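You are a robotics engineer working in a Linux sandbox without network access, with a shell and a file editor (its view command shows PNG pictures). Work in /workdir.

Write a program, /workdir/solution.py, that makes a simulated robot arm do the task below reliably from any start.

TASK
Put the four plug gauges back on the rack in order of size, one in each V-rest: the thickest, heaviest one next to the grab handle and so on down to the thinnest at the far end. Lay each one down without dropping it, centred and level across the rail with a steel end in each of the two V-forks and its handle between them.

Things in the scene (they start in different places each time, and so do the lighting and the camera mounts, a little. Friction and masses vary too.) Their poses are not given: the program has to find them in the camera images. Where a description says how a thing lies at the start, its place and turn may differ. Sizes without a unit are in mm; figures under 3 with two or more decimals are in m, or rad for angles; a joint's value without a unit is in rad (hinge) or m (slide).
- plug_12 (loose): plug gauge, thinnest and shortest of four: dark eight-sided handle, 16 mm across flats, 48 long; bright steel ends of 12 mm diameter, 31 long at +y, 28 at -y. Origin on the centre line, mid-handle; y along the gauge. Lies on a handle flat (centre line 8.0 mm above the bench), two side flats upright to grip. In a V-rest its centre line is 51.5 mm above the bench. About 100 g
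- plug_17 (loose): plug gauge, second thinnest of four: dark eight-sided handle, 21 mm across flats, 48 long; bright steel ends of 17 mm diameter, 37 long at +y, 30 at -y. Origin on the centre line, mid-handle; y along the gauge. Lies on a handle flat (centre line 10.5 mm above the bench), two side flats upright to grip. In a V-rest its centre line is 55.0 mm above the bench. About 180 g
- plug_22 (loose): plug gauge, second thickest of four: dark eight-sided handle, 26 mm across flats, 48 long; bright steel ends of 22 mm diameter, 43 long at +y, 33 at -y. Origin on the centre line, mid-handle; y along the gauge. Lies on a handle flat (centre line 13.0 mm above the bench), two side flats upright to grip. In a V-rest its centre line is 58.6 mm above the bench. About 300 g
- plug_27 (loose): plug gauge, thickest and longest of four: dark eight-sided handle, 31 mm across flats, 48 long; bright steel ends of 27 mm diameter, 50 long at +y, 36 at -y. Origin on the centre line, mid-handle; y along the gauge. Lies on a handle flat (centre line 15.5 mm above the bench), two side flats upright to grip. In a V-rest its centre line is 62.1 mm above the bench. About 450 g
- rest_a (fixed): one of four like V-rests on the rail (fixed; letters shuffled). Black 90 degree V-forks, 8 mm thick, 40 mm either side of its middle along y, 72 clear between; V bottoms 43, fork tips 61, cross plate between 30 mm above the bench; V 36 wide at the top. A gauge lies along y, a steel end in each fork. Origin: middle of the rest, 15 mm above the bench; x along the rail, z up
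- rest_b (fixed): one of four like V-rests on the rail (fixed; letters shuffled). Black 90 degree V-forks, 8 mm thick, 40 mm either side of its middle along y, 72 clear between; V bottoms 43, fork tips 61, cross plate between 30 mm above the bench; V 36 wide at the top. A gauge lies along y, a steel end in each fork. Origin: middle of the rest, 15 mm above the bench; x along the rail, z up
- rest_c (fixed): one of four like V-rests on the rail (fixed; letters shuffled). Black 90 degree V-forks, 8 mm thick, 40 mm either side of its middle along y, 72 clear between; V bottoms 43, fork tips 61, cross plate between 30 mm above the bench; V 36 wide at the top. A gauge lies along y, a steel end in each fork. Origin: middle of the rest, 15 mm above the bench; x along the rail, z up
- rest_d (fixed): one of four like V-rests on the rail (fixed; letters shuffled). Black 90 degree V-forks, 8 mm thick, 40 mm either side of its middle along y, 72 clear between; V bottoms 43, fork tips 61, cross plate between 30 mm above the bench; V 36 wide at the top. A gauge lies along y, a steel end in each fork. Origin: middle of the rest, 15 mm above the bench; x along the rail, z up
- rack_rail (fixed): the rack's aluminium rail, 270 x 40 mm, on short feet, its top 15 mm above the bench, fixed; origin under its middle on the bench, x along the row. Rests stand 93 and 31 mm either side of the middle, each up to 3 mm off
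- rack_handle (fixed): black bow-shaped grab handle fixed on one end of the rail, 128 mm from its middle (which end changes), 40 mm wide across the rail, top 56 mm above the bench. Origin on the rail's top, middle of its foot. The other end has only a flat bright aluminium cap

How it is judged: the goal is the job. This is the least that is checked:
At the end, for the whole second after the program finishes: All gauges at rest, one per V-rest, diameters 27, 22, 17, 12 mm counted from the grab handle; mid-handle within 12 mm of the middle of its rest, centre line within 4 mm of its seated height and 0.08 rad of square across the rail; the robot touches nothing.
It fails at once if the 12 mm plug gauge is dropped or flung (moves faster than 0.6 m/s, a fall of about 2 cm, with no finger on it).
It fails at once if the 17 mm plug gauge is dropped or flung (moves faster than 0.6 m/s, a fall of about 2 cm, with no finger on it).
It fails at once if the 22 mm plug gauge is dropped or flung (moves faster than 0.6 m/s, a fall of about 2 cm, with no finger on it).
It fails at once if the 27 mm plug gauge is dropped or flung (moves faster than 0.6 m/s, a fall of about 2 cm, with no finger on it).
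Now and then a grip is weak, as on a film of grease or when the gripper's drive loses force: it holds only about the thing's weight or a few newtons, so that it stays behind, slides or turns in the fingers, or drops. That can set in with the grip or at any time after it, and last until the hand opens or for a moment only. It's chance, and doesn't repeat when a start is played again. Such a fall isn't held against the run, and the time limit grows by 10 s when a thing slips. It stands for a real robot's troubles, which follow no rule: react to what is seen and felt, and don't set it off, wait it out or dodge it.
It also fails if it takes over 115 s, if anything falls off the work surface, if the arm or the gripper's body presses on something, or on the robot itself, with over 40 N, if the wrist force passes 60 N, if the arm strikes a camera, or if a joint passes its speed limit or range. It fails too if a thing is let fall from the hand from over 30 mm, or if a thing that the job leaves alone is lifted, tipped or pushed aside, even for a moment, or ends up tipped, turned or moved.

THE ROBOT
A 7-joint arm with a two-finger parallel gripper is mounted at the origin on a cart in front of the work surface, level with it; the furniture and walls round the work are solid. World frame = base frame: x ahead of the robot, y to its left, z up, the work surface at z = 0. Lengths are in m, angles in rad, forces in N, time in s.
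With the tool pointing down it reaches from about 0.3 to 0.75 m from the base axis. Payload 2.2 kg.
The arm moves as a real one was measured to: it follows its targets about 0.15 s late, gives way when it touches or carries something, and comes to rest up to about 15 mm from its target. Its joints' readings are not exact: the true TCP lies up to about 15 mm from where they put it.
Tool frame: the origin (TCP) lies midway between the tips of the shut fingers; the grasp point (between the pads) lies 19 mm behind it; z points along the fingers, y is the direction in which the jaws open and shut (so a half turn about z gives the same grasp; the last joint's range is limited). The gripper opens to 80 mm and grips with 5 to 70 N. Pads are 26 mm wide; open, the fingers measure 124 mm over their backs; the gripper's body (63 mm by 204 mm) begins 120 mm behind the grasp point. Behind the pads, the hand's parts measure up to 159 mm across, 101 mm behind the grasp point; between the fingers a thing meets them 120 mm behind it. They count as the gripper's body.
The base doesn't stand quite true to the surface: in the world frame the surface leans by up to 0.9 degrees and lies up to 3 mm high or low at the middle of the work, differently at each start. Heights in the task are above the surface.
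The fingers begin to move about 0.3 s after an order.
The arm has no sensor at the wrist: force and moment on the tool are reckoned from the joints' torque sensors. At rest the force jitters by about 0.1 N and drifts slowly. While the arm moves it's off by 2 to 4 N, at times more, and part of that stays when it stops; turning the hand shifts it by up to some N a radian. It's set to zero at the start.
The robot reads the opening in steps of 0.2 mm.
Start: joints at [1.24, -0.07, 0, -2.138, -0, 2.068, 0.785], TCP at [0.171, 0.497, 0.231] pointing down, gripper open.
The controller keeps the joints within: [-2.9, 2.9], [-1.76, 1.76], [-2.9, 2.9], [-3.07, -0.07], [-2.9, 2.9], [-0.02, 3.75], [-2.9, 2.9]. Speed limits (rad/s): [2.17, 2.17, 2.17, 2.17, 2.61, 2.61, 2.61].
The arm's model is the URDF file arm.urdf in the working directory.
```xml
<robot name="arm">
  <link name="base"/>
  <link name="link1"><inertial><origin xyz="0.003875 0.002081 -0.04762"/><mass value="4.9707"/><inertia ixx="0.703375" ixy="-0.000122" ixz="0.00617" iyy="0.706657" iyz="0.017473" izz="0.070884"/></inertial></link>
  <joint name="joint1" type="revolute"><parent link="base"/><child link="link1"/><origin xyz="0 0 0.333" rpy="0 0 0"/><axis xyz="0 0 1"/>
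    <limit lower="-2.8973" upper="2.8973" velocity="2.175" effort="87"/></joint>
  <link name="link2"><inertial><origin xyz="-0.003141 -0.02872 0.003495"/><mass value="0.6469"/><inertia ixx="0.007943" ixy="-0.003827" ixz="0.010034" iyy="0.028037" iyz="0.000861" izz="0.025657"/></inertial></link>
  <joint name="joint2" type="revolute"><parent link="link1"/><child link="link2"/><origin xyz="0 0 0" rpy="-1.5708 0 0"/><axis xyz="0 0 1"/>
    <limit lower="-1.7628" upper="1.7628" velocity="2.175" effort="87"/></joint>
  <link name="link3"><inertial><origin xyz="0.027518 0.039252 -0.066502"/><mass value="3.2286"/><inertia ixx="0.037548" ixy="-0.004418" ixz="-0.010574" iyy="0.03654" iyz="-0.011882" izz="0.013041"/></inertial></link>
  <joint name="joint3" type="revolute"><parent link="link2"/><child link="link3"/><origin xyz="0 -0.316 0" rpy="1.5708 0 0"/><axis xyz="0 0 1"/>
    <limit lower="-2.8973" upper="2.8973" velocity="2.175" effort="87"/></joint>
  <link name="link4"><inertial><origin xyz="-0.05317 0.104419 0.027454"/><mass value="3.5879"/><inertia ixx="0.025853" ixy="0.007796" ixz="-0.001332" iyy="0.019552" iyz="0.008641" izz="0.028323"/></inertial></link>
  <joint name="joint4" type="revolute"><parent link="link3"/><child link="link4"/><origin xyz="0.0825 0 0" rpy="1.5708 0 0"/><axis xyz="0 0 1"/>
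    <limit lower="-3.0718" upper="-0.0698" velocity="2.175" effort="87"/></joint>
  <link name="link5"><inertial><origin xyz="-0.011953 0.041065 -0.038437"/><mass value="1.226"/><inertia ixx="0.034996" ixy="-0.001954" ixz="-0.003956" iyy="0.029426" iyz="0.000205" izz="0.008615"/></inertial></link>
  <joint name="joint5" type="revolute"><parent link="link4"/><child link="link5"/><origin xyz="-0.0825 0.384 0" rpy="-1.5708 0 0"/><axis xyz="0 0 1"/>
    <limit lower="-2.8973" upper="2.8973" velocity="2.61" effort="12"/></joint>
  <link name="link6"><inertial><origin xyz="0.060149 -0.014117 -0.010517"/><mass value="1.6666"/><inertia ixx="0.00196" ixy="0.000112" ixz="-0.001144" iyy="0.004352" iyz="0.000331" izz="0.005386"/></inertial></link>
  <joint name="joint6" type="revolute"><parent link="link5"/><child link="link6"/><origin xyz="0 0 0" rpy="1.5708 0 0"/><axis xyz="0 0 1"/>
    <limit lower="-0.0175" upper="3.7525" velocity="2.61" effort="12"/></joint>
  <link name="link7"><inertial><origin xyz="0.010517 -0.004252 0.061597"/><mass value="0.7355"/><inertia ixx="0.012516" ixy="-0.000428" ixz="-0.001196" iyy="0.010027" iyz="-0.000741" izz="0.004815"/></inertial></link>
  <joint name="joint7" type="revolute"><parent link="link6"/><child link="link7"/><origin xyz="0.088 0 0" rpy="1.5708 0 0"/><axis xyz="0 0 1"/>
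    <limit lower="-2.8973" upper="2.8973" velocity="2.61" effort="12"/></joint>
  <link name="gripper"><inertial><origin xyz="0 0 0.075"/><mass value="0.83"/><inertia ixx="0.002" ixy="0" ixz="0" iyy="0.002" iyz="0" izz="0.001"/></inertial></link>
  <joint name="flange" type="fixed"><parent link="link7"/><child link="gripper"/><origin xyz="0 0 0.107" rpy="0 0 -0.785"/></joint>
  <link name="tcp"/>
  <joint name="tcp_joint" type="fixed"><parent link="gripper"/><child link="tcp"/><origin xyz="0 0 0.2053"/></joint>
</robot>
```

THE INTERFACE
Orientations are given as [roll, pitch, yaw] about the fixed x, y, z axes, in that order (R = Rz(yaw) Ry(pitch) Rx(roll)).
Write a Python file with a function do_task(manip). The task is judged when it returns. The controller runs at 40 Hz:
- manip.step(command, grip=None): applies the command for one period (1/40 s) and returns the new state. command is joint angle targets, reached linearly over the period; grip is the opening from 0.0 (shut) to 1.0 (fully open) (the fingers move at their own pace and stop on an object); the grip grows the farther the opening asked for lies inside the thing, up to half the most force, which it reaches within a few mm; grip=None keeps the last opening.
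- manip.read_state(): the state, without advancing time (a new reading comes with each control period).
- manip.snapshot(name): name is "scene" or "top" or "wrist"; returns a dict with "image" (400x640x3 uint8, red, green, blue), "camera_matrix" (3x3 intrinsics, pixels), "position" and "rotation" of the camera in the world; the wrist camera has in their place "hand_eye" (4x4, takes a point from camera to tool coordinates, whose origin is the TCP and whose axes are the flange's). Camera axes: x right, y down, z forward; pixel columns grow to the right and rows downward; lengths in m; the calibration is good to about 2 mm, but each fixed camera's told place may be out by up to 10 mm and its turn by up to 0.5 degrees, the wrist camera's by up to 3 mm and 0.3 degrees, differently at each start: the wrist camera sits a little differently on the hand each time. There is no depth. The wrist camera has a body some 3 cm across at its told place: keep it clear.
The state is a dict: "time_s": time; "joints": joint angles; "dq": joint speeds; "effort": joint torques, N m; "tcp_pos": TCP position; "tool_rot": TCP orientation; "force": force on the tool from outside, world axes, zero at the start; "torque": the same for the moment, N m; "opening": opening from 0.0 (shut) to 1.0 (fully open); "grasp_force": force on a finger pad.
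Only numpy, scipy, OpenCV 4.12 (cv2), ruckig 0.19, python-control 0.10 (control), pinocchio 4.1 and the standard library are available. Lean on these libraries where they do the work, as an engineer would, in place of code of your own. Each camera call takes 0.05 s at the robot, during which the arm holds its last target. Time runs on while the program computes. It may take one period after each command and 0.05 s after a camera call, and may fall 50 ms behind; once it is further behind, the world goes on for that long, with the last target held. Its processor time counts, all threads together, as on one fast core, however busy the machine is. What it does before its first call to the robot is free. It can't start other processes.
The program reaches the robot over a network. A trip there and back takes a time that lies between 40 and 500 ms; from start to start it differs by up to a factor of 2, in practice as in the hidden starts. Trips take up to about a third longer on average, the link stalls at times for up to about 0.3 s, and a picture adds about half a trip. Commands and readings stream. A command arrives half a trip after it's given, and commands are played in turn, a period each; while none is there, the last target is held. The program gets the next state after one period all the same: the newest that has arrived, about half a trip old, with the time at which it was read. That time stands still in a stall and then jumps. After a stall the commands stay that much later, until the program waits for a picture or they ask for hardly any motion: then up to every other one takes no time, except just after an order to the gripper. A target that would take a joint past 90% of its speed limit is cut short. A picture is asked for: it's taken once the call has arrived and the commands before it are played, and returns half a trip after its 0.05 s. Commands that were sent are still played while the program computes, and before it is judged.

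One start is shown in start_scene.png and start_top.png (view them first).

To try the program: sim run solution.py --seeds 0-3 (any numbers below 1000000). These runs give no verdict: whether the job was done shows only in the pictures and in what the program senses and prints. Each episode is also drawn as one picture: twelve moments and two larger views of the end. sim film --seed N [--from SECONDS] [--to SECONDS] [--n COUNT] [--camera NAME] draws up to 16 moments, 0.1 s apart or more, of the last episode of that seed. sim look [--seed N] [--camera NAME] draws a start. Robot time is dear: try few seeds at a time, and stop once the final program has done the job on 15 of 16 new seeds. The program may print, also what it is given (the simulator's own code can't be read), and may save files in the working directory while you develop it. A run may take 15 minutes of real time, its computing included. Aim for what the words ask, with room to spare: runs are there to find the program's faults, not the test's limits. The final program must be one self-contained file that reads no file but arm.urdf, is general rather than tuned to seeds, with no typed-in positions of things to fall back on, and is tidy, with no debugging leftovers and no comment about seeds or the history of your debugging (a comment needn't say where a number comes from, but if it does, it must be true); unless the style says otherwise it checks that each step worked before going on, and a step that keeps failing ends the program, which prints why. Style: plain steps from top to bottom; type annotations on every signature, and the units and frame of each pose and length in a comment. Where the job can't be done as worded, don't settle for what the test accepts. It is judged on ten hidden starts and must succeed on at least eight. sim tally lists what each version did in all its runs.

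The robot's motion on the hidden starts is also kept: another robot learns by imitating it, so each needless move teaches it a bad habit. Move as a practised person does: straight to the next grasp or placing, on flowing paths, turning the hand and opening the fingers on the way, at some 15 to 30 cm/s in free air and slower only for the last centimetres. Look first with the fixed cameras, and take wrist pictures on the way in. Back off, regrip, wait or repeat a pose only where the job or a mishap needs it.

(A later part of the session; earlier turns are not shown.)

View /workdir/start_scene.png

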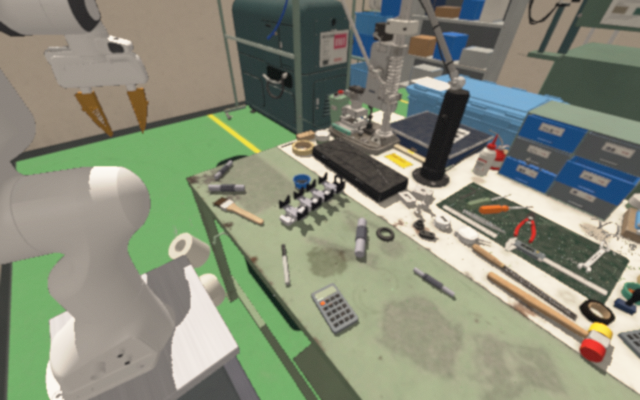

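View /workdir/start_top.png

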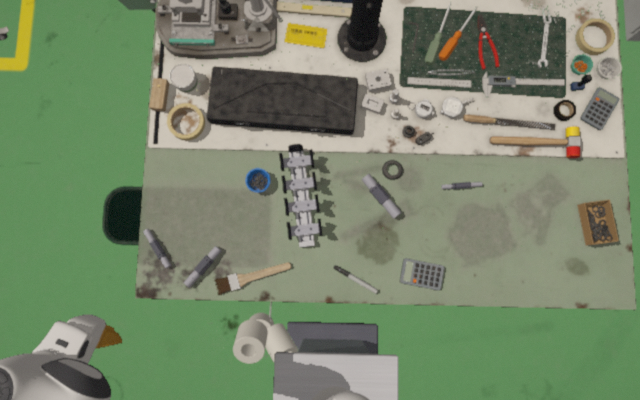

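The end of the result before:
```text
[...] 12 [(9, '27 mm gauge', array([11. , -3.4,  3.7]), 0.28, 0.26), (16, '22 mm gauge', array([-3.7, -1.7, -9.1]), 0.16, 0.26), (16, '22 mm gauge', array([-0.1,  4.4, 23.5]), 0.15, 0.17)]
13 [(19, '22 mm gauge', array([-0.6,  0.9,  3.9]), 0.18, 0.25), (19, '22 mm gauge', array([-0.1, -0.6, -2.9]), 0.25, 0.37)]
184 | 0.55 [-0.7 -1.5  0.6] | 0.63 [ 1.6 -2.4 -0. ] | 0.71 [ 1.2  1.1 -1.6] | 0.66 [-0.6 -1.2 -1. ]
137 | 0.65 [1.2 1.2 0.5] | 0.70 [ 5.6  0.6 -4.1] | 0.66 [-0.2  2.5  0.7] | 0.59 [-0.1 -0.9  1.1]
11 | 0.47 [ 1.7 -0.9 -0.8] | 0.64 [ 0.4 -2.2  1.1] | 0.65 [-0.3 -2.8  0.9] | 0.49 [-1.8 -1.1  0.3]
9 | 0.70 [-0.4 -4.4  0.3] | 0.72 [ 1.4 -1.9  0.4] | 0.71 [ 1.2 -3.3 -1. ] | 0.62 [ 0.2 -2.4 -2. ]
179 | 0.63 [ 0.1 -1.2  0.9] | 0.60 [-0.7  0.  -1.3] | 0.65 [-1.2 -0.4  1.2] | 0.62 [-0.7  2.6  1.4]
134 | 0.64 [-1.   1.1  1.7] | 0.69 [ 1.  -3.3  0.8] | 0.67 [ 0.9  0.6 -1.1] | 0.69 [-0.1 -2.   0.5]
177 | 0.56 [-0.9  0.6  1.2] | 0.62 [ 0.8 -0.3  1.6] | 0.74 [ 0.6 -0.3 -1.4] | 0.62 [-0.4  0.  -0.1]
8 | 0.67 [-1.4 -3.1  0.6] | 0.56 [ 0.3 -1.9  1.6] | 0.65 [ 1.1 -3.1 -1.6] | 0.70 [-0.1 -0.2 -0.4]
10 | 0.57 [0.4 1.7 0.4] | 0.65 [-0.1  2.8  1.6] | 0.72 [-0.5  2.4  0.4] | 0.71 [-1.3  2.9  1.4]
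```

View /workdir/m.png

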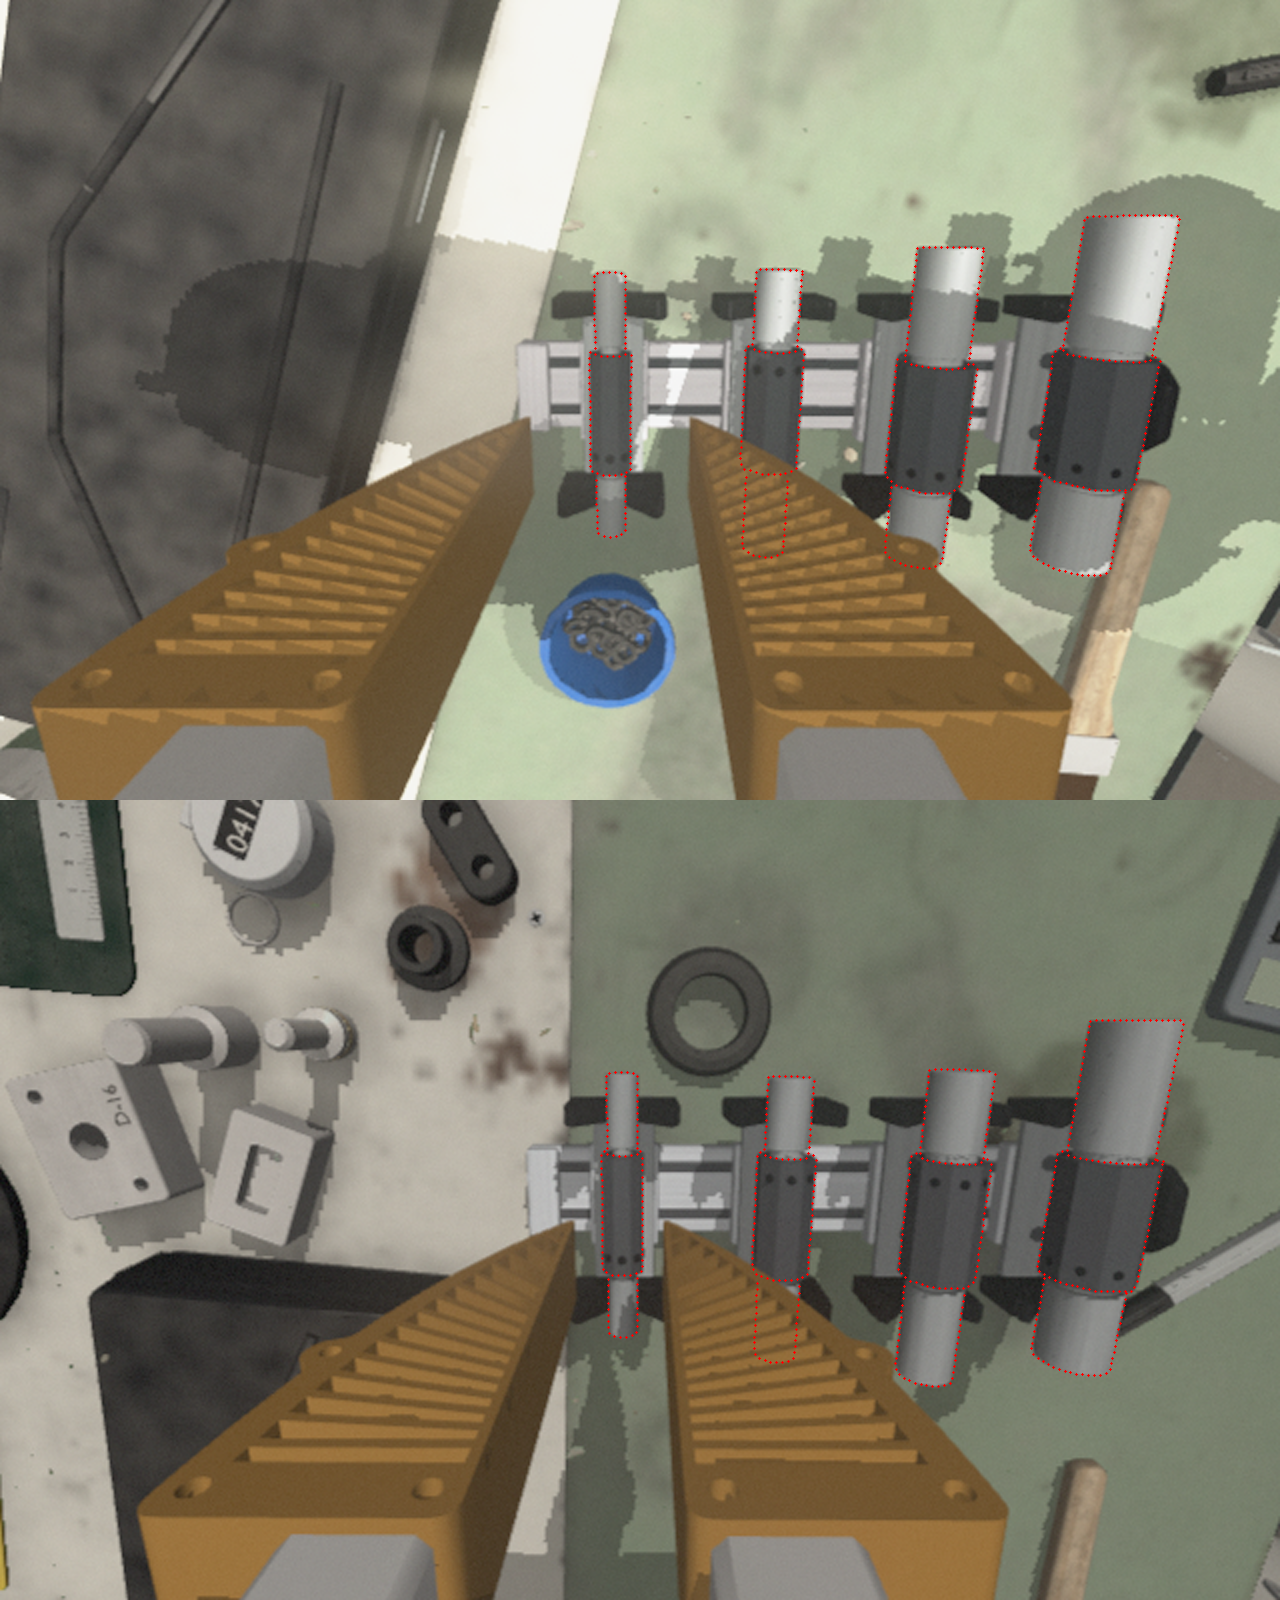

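```bash
cd /workdir && python3 -m py_compile solution.py && (python3 -m pyflakes solution.py 2>/dev/null; true) && sim run solution.py --seeds 300-303
```

```text
seed 300: ran (33.92 s, 0.72 s of it while the program computed)
  peaks (forces smoothed over 0.04 s; joint_speed as a share of its limit): {'wrist_N': 9.37, 'joint_speed': 0.66}
  printed:
    The 27 mm gauge is in its rest, 0 mm from the middle.
    The 22 mm gauge is in its rest, 1 mm from the middle.
    The 17 mm gauge is in its rest, 1 mm from the middle.
    The 12 mm gauge is in its rest, 2 mm from the middle.
seed 301: ran (34.61 s, 0.68 s of it while the program computed)
  peaks (forces smoothed over 0.04 s; joint_speed as a share of its limit): {'wrist_N': 13.11, 'joint_speed': 0.62}
  printed:
    The 27 mm gauge is in its rest, 1 mm from the middle.
    The 22 mm gauge is in its rest, 1 mm from the middle.
    The 17 mm gauge is in its rest, 1 mm from the middle.
    The 12 mm gauge is in its rest, 1 mm from the middle.
seed 302: ran (34.32 s, 0.77 s of it while the program computed)
  peaks (forces smoothed over 0.04 s; joint_speed as a share of its limit): {'wrist_N': 9.2, 'joint_speed': 0.47}
  printed:
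    The 27 mm gauge is in its rest, 2 mm from the middle.
    The 22 mm gauge is in its rest, 2 mm from the middle.
    The 17 mm gauge is in its rest, 2 mm from the middle.
    The 12 mm gauge is in its rest, 1 mm from the middle.
seed 303: ran (43.99 s, 1.3 s of it while the program computed)
  peaks (forces smoothed over 0.04 s; joint_speed as a share of its limit): {'wrist_N': 9.74, 'joint_speed': 0.34}
  printed:
    Recovering: the 17 mm gauge slipped or caught on something.
    Recovering: the 12 mm gauge slipped or caught on something.
    The 27 mm gauge is in its rest, 1 mm from the middle.
    The 22 mm gauge is in its rest, 1 mm from the middle.
    The 17 mm gauge is in its rest, 2 mm from the middle.
    The 12 mm gauge is in its rest, 2 mm from the middle.
seed 300 drawn, picture: /workdir/pics/film_46_300.png
seed 301 drawn, picture: /workdir/pics/film_46_301.png
seed 302 drawn, picture: /workdir/pics/film_46_302.png
seed 303 drawn, picture: /workdir/pics/film_46_303.png
4 run
```

View /workdir/pics/film_46_303.png

```bash
cd /workdir && sim run solution.py --seeds 304-307
```

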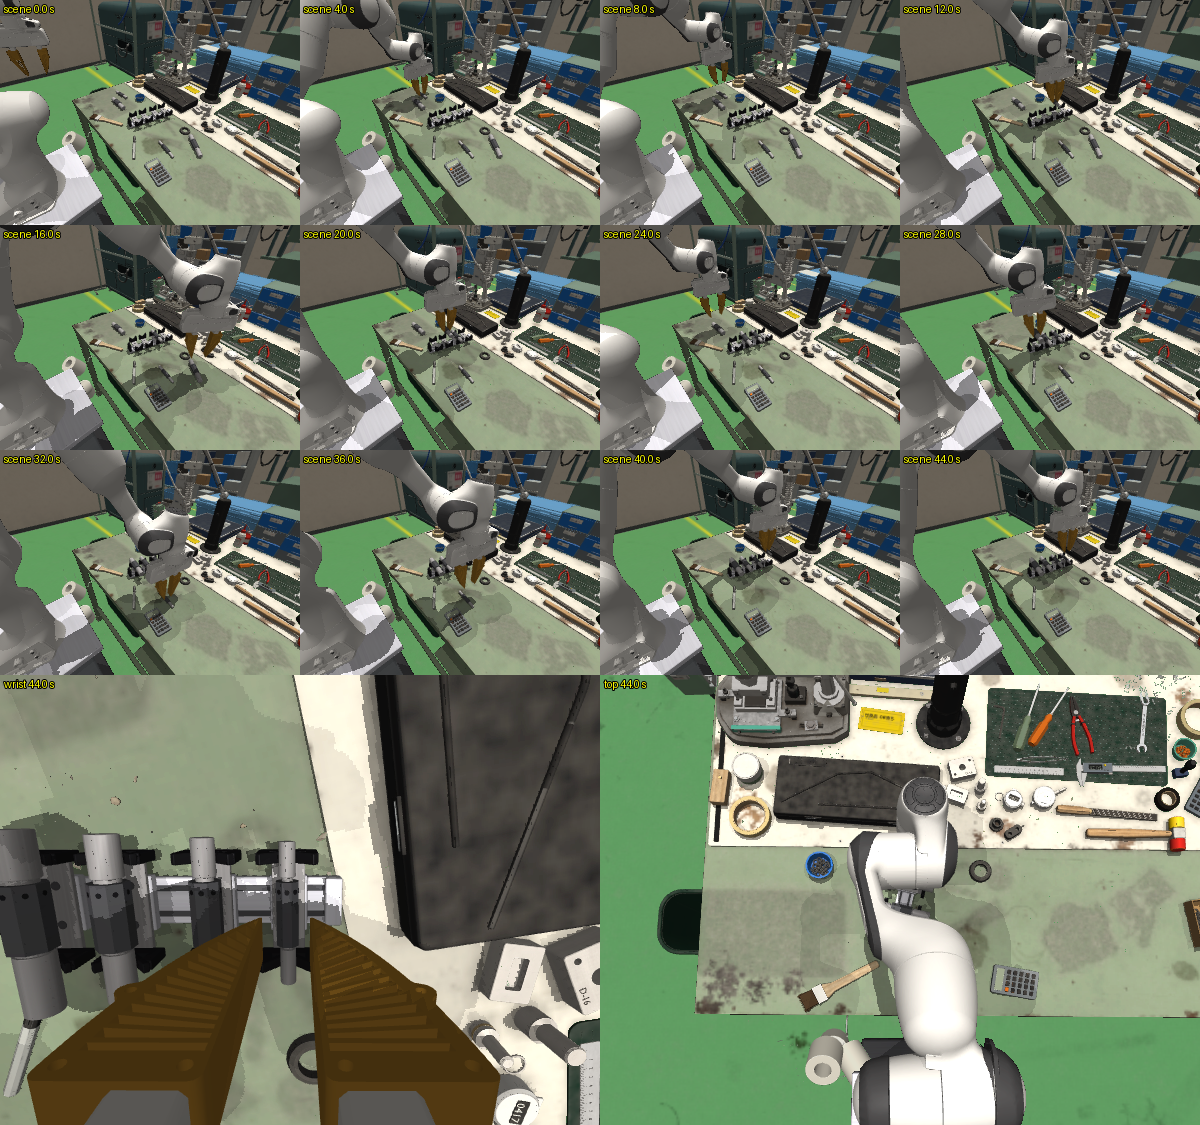

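```text
seed 304: ran (33.83 s, 0.82 s of it while the program computed)
  peaks (forces smoothed over 0.04 s; joint_speed as a share of its limit): {'wrist_N': 11.23, 'joint_speed': 0.54}
  printed:
    The 27 mm gauge is in its rest, 0 mm from the middle.
    The 22 mm gauge is in its rest, 1 mm from the middle.
    The 17 mm gauge is in its rest, 2 mm from the middle.
    The 12 mm gauge is in its rest, 1 mm from the middle.
seed 305: ran (33.11 s, 0.59 s of it while the program computed)
  peaks (forces smoothed over 0.04 s; joint_speed as a share of its limit): {'wrist_N': 11.0, 'joint_speed': 0.62}
  printed:
    The 27 mm gauge is in its rest, 1 mm from the middle.
    The 22 mm gauge is in its rest, 2 mm from the middle.
    The 17 mm gauge is in its rest, 1 mm from the middle.
    The 12 mm gauge is in its rest, 1 mm from the middle.
seed 306: ran (35.77 s, 0.72 s of it while the program computed)
  peaks (forces smoothed over 0.04 s; joint_speed as a share of its limit): {'wrist_N': 9.39, 'joint_speed': 0.69}
  printed:
    The 27 mm gauge is in its rest, 0 mm from the middle.
    The 22 mm gauge is in its rest, 2 mm from the middle.
    The 17 mm gauge is in its rest, 1 mm from the middle.
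    The 12 mm gauge is in its rest, 2 mm from the middle.
seed 307: ran (34.33 s, 0.64 s of it while the program computed)
  peaks (forces smoothed over 0.04 s; joint_speed as a share of its limit): {'wrist_N': 11.11, 'joint_speed': 0.66}
  printed:
    The 27 mm gauge is in its rest, 1 mm from the middle.
    The 22 mm gauge is in its rest, 2 mm from the middle.
    The 17 mm gauge is in its rest, 2 mm from the middle.
    The 12 mm gauge is in its rest, 1 mm from the middle.
seed 304 drawn, picture: /workdir/pics/film_50_304.png
seed 305 drawn, picture: /workdir/pics/film_50_305.png
seed 306 drawn, picture: /workdir/pics/film_50_306.png
seed 307 drawn, picture: /workdir/pics/film_50_307.png
4 run
```

```bash
cd /workdir && sim run solution.py --seeds 308-311
```

```text
seed 308: ran (33.23 s, 0.77 s of it while the program computed)
  peaks (forces smoothed over 0.04 s; joint_speed as a share of its limit): {'wrist_N': 8.93, 'joint_speed': 0.39}
  printed:
    The 27 mm gauge is in its rest, 1 mm from the middle.
    The 22 mm gauge is in its rest, 1 mm from the middle.
    The 17 mm gauge is in its rest, 0 mm from the middle.
    The 12 mm gauge is in its rest, 3 mm from the middle.
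seed 309: ran (35.93 s, 0.77 s of it while the program computed)
  peaks (forces smoothed over 0.04 s; joint_speed as a share of its limit): {'wrist_N': 9.99, 'joint_speed': 0.68}
  printed:
    The 27 mm gauge is in its rest, 1 mm from the middle.
    The 22 mm gauge is in its rest, 2 mm from the middle.
    The 17 mm gauge is in its rest, 1 mm from the middle.
    The 12 mm gauge is in its rest, 1 mm from the middle.
seed 310: ran (33.97 s, 0.68 s of it while the program computed)
  peaks (forces smoothed over 0.04 s; joint_speed as a share of its limit): {'wrist_N': 10.65, 'joint_speed': 0.55}
  printed:
    The 27 mm gauge is in its rest, 1 mm from the middle.
    The 22 mm gauge is in its rest, 1 mm from the middle.
    The 17 mm gauge is in its rest, 1 mm from the middle.
    The 12 mm gauge is in its rest, 1 mm from the middle.
seed 311: ran (34.05 s, 0.66 s of it while the program computed)
  peaks (forces smoothed over 0.04 s; joint_speed as a share of its limit): {'wrist_N': 9.11, 'joint_speed': 0.39}
  printed:
    The 27 mm gauge is in its rest, 0 mm from the middle.
    The 22 mm gauge is in its rest, 2 mm from the middle.
    The 17 mm gauge is in its rest, 1 mm from the middle.
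    The 12 mm gauge is in its rest, 1 mm from the middle.
seed 308 drawn, picture: /workdir/pics/film_54_308.png
seed 309 drawn, picture: /workdir/pics/film_54_309.png
seed 310 drawn, picture: /workdir/pics/film_54_310.png
seed 311 drawn, picture: /workdir/pics/film_54_311.png
4 run
```

```bash
cd /workdir && sim run solution.py --seeds 312-315; sim tally | tail -3
python3 - <<'E'
import cv2,glob,numpy as np
ims=[]
for s in range(300,316):
    im=cv2.imread(sorted(glob.glob(f'pics/film_*_{s}.png'))[-1]); w=im[675:,:600].copy()
    cv2.putText(w,str(s),(500,30),0,1,(0,0,255),2); ims.append(w[:380])
for k in range(2): cv2.imwrite(f'end{k}.png',np.vstack([np.hstack(ims[8*k+2*r:8*k+2*r+2]) for r in range(4)]))
E
```

View /workdir/end0.png

View /workdir/end1.png

```text
seed 312: ran (34.73 s, 0.59 s of it while the program computed)
  peaks (forces smoothed over 0.04 s; joint_speed as a share of its limit): {'wrist_N': 9.32, 'joint_speed': 0.41}
  printed:
    The 27 mm gauge is in its rest, 2 mm from the middle.
    The 22 mm gauge is in its rest, 1 mm from the middle.
    The 17 mm gauge is in its rest, 1 mm from the middle.
    The 12 mm gauge is in its rest, 1 mm from the middle.
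seed 313: ran (34.3 s, 0.7 s of it while the program computed)
  peaks (forces smoothed over 0.04 s; joint_speed as a share of its limit): {'wrist_N': 10.89, 'joint_speed': 0.35}
  printed:
    The 27 mm gauge is in its rest, 1 mm from the middle.
    The 22 mm gauge is in its rest, 1 mm from the middle.
    The 17 mm gauge is in its rest, 3 mm from the middle.
    The 12 mm gauge is in its rest, 0 mm from the middle.
seed 314: ran (34.0 s, 0.71 s of it while the program computed)
  peaks (forces smoothed over 0.04 s; joint_speed as a share of its limit): {'wrist_N': 9.92, 'joint_speed': 0.66}
  printed:
    The 27 mm gauge is in its rest, 0 mm from the middle.
    The 22 mm gauge is in its rest, 0 mm from the middle.
    The 17 mm gauge is in its rest, 1 mm from the middle.
    The 12 mm gauge is in its rest, 3 mm from the middle.
seed 315: ran (32.69 s, 0.74 s of it while the program computed)
  peaks (forces smoothed over 0.04 s; joint_speed as a share of its limit): {'wrist_N': 10.63, 'joint_speed': 0.52}
  printed:
    The 27 mm gauge is in its rest, 1 mm from the middle.
    The 22 mm gauge is in its rest, 2 mm from the middle.
    The 17 mm gauge is in its rest, 2 mm from the middle.
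    The 12 mm gauge is in its rest, 5 mm from the middle.
seed 312 drawn, picture: /workdir/pics/film_58_312.png
seed 313 drawn, picture: /workdir/pics/film_58_313.png
seed 314 drawn, picture: /workdir/pics/film_58_314.png
seed 315 drawn, picture: /workdir/pics/film_58_315.png
4 run
version 9, dbg.py: 2 runs, on seeds 13,15; peak wrist force 10 N, highest fall 41 mm, largest shift of a thing to be left alone 0 mm
version 10, dbg.py: 5 runs, on seeds 134,137,177,179,184; peak wrist force 11 N, highest fall 0 mm, largest shift of a thing to be left alone 0 mm
version 11, solution.py as it stands: 16 runs, on seeds 300-315; peak wrist force 13 N, highest fall 0 mm, largest shift of a thing to be left alone 0 mm
```

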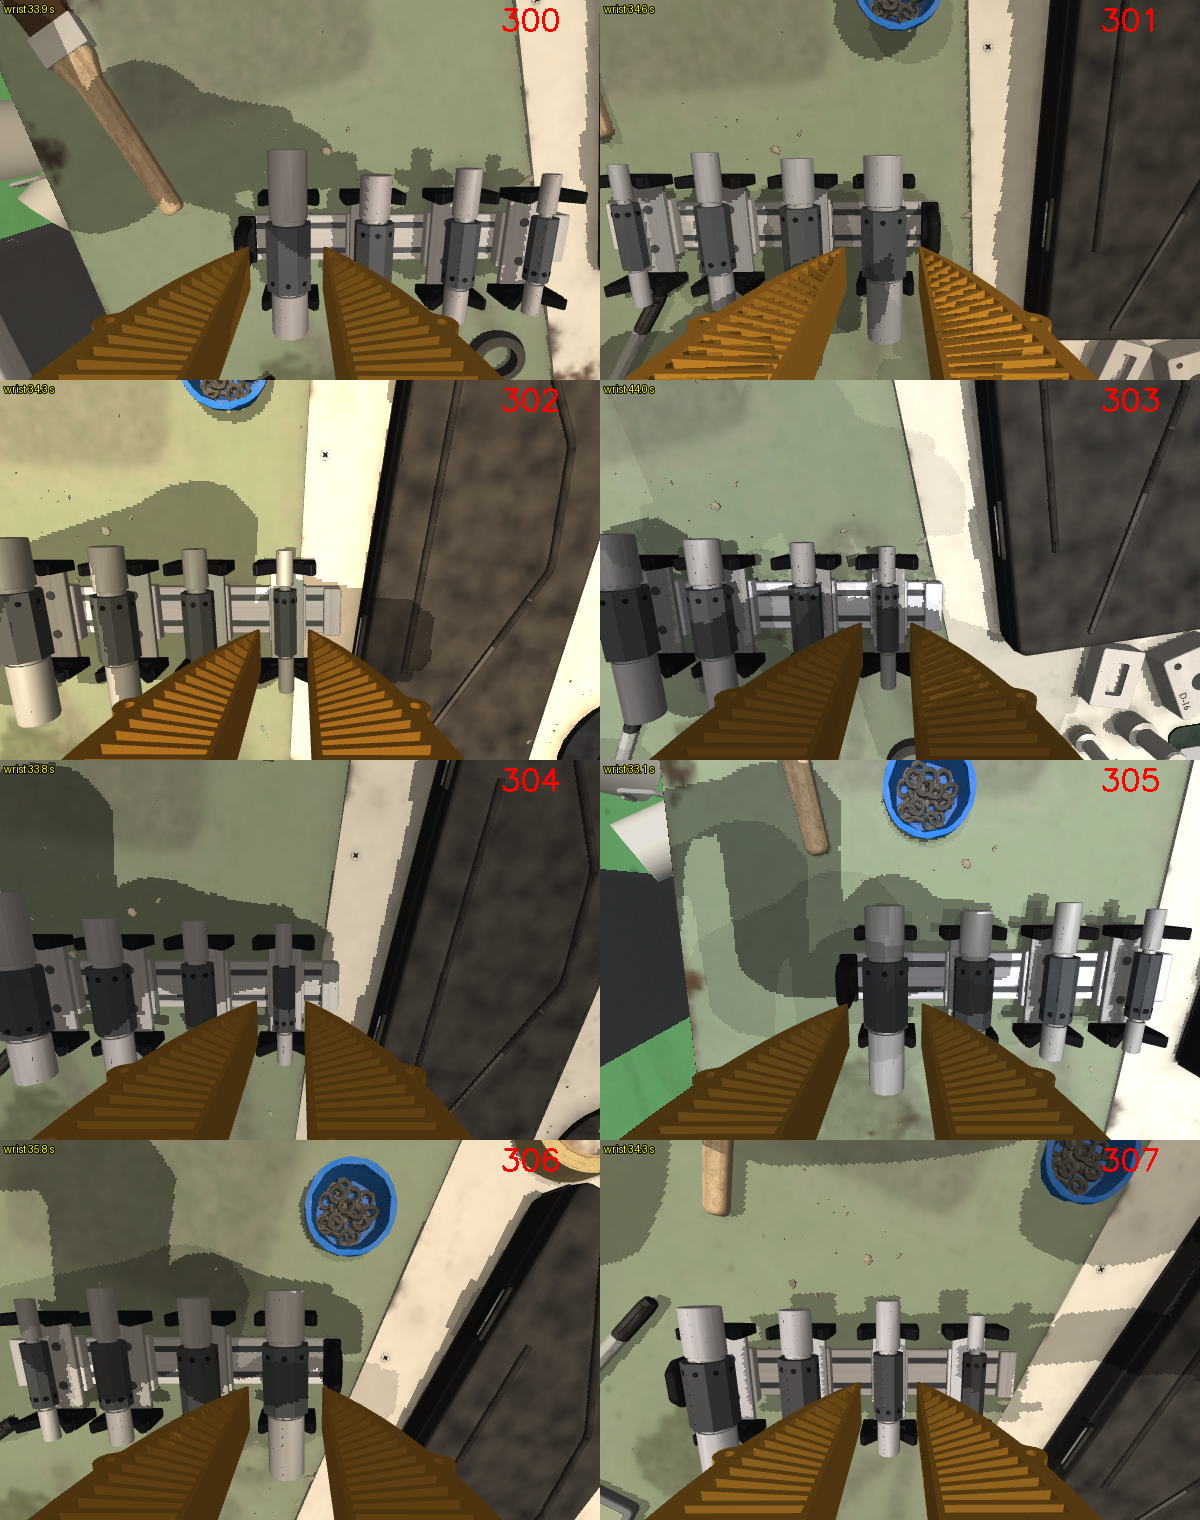

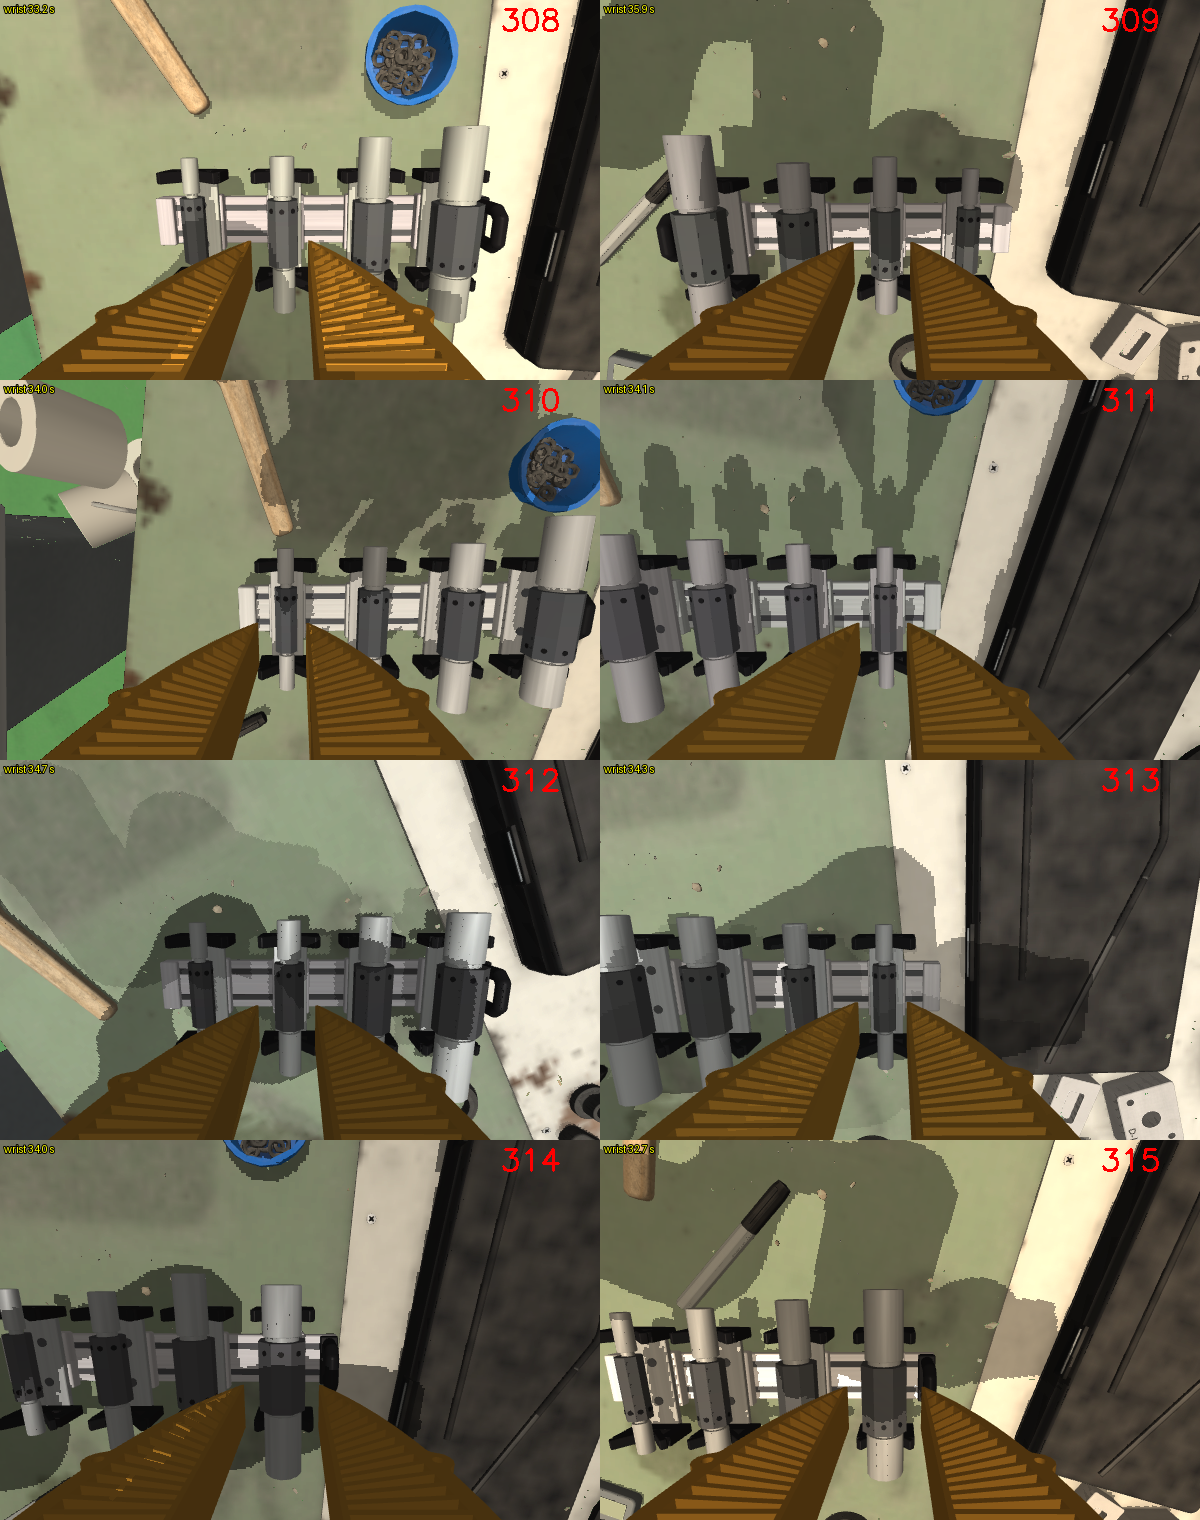

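```bash
cd /workdir && sim film --seed 303 --from 4 --to 8.5 --n 12 --camera wrist; sim film --seed 303 --from 31.5 --to 36 --n 12 --camera wrist; grep -nE "seed|debug|pickle|open\(" solution.py
```

```text
picture: /workdir/pics/part_1_303.png
picture: /workdir/pics/part_2_303.png
```

View /workdir/pics/part_1_303.png

View /workdir/pics/part_2_303.png

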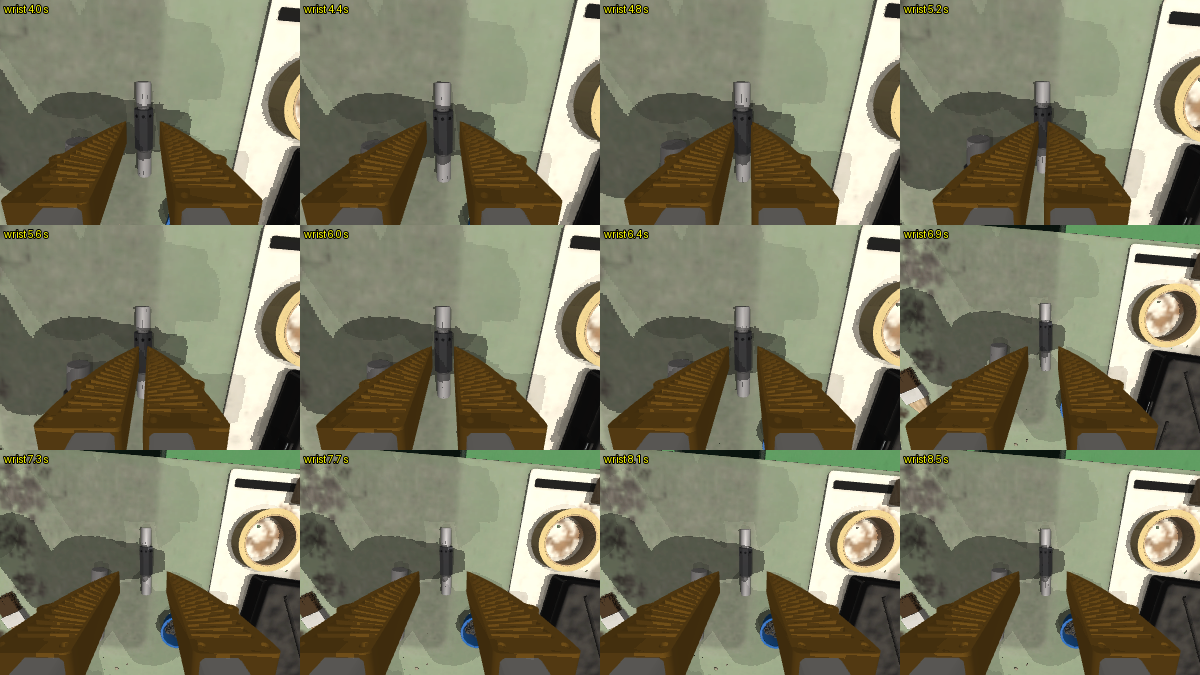

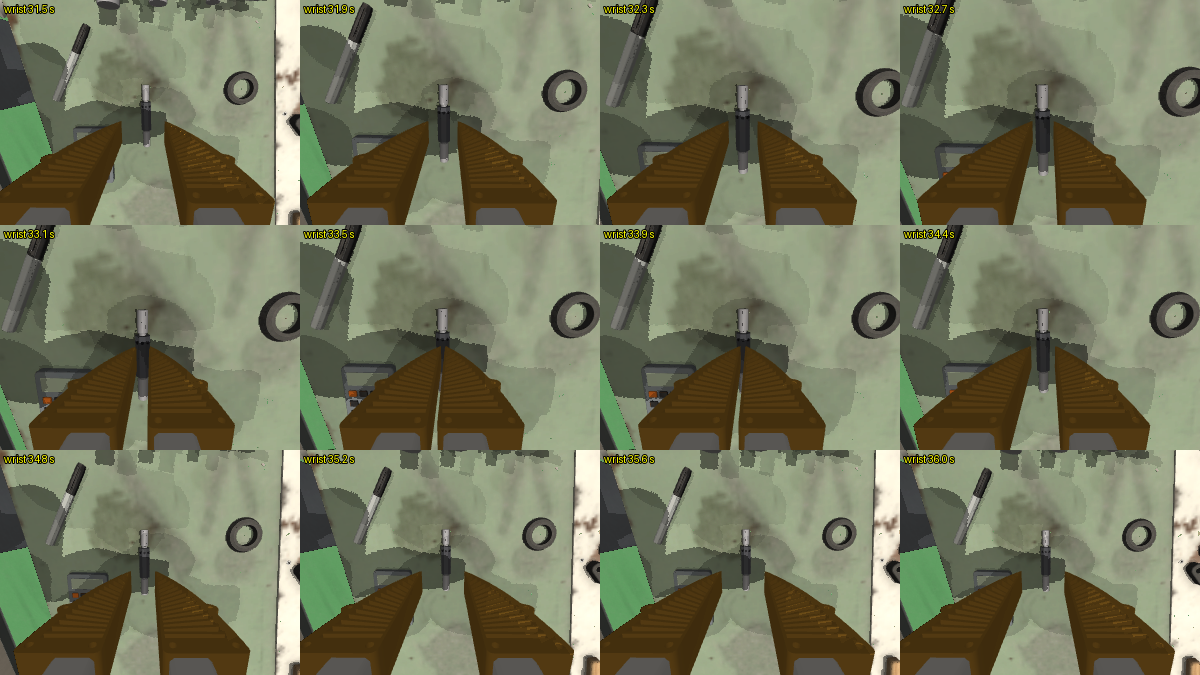

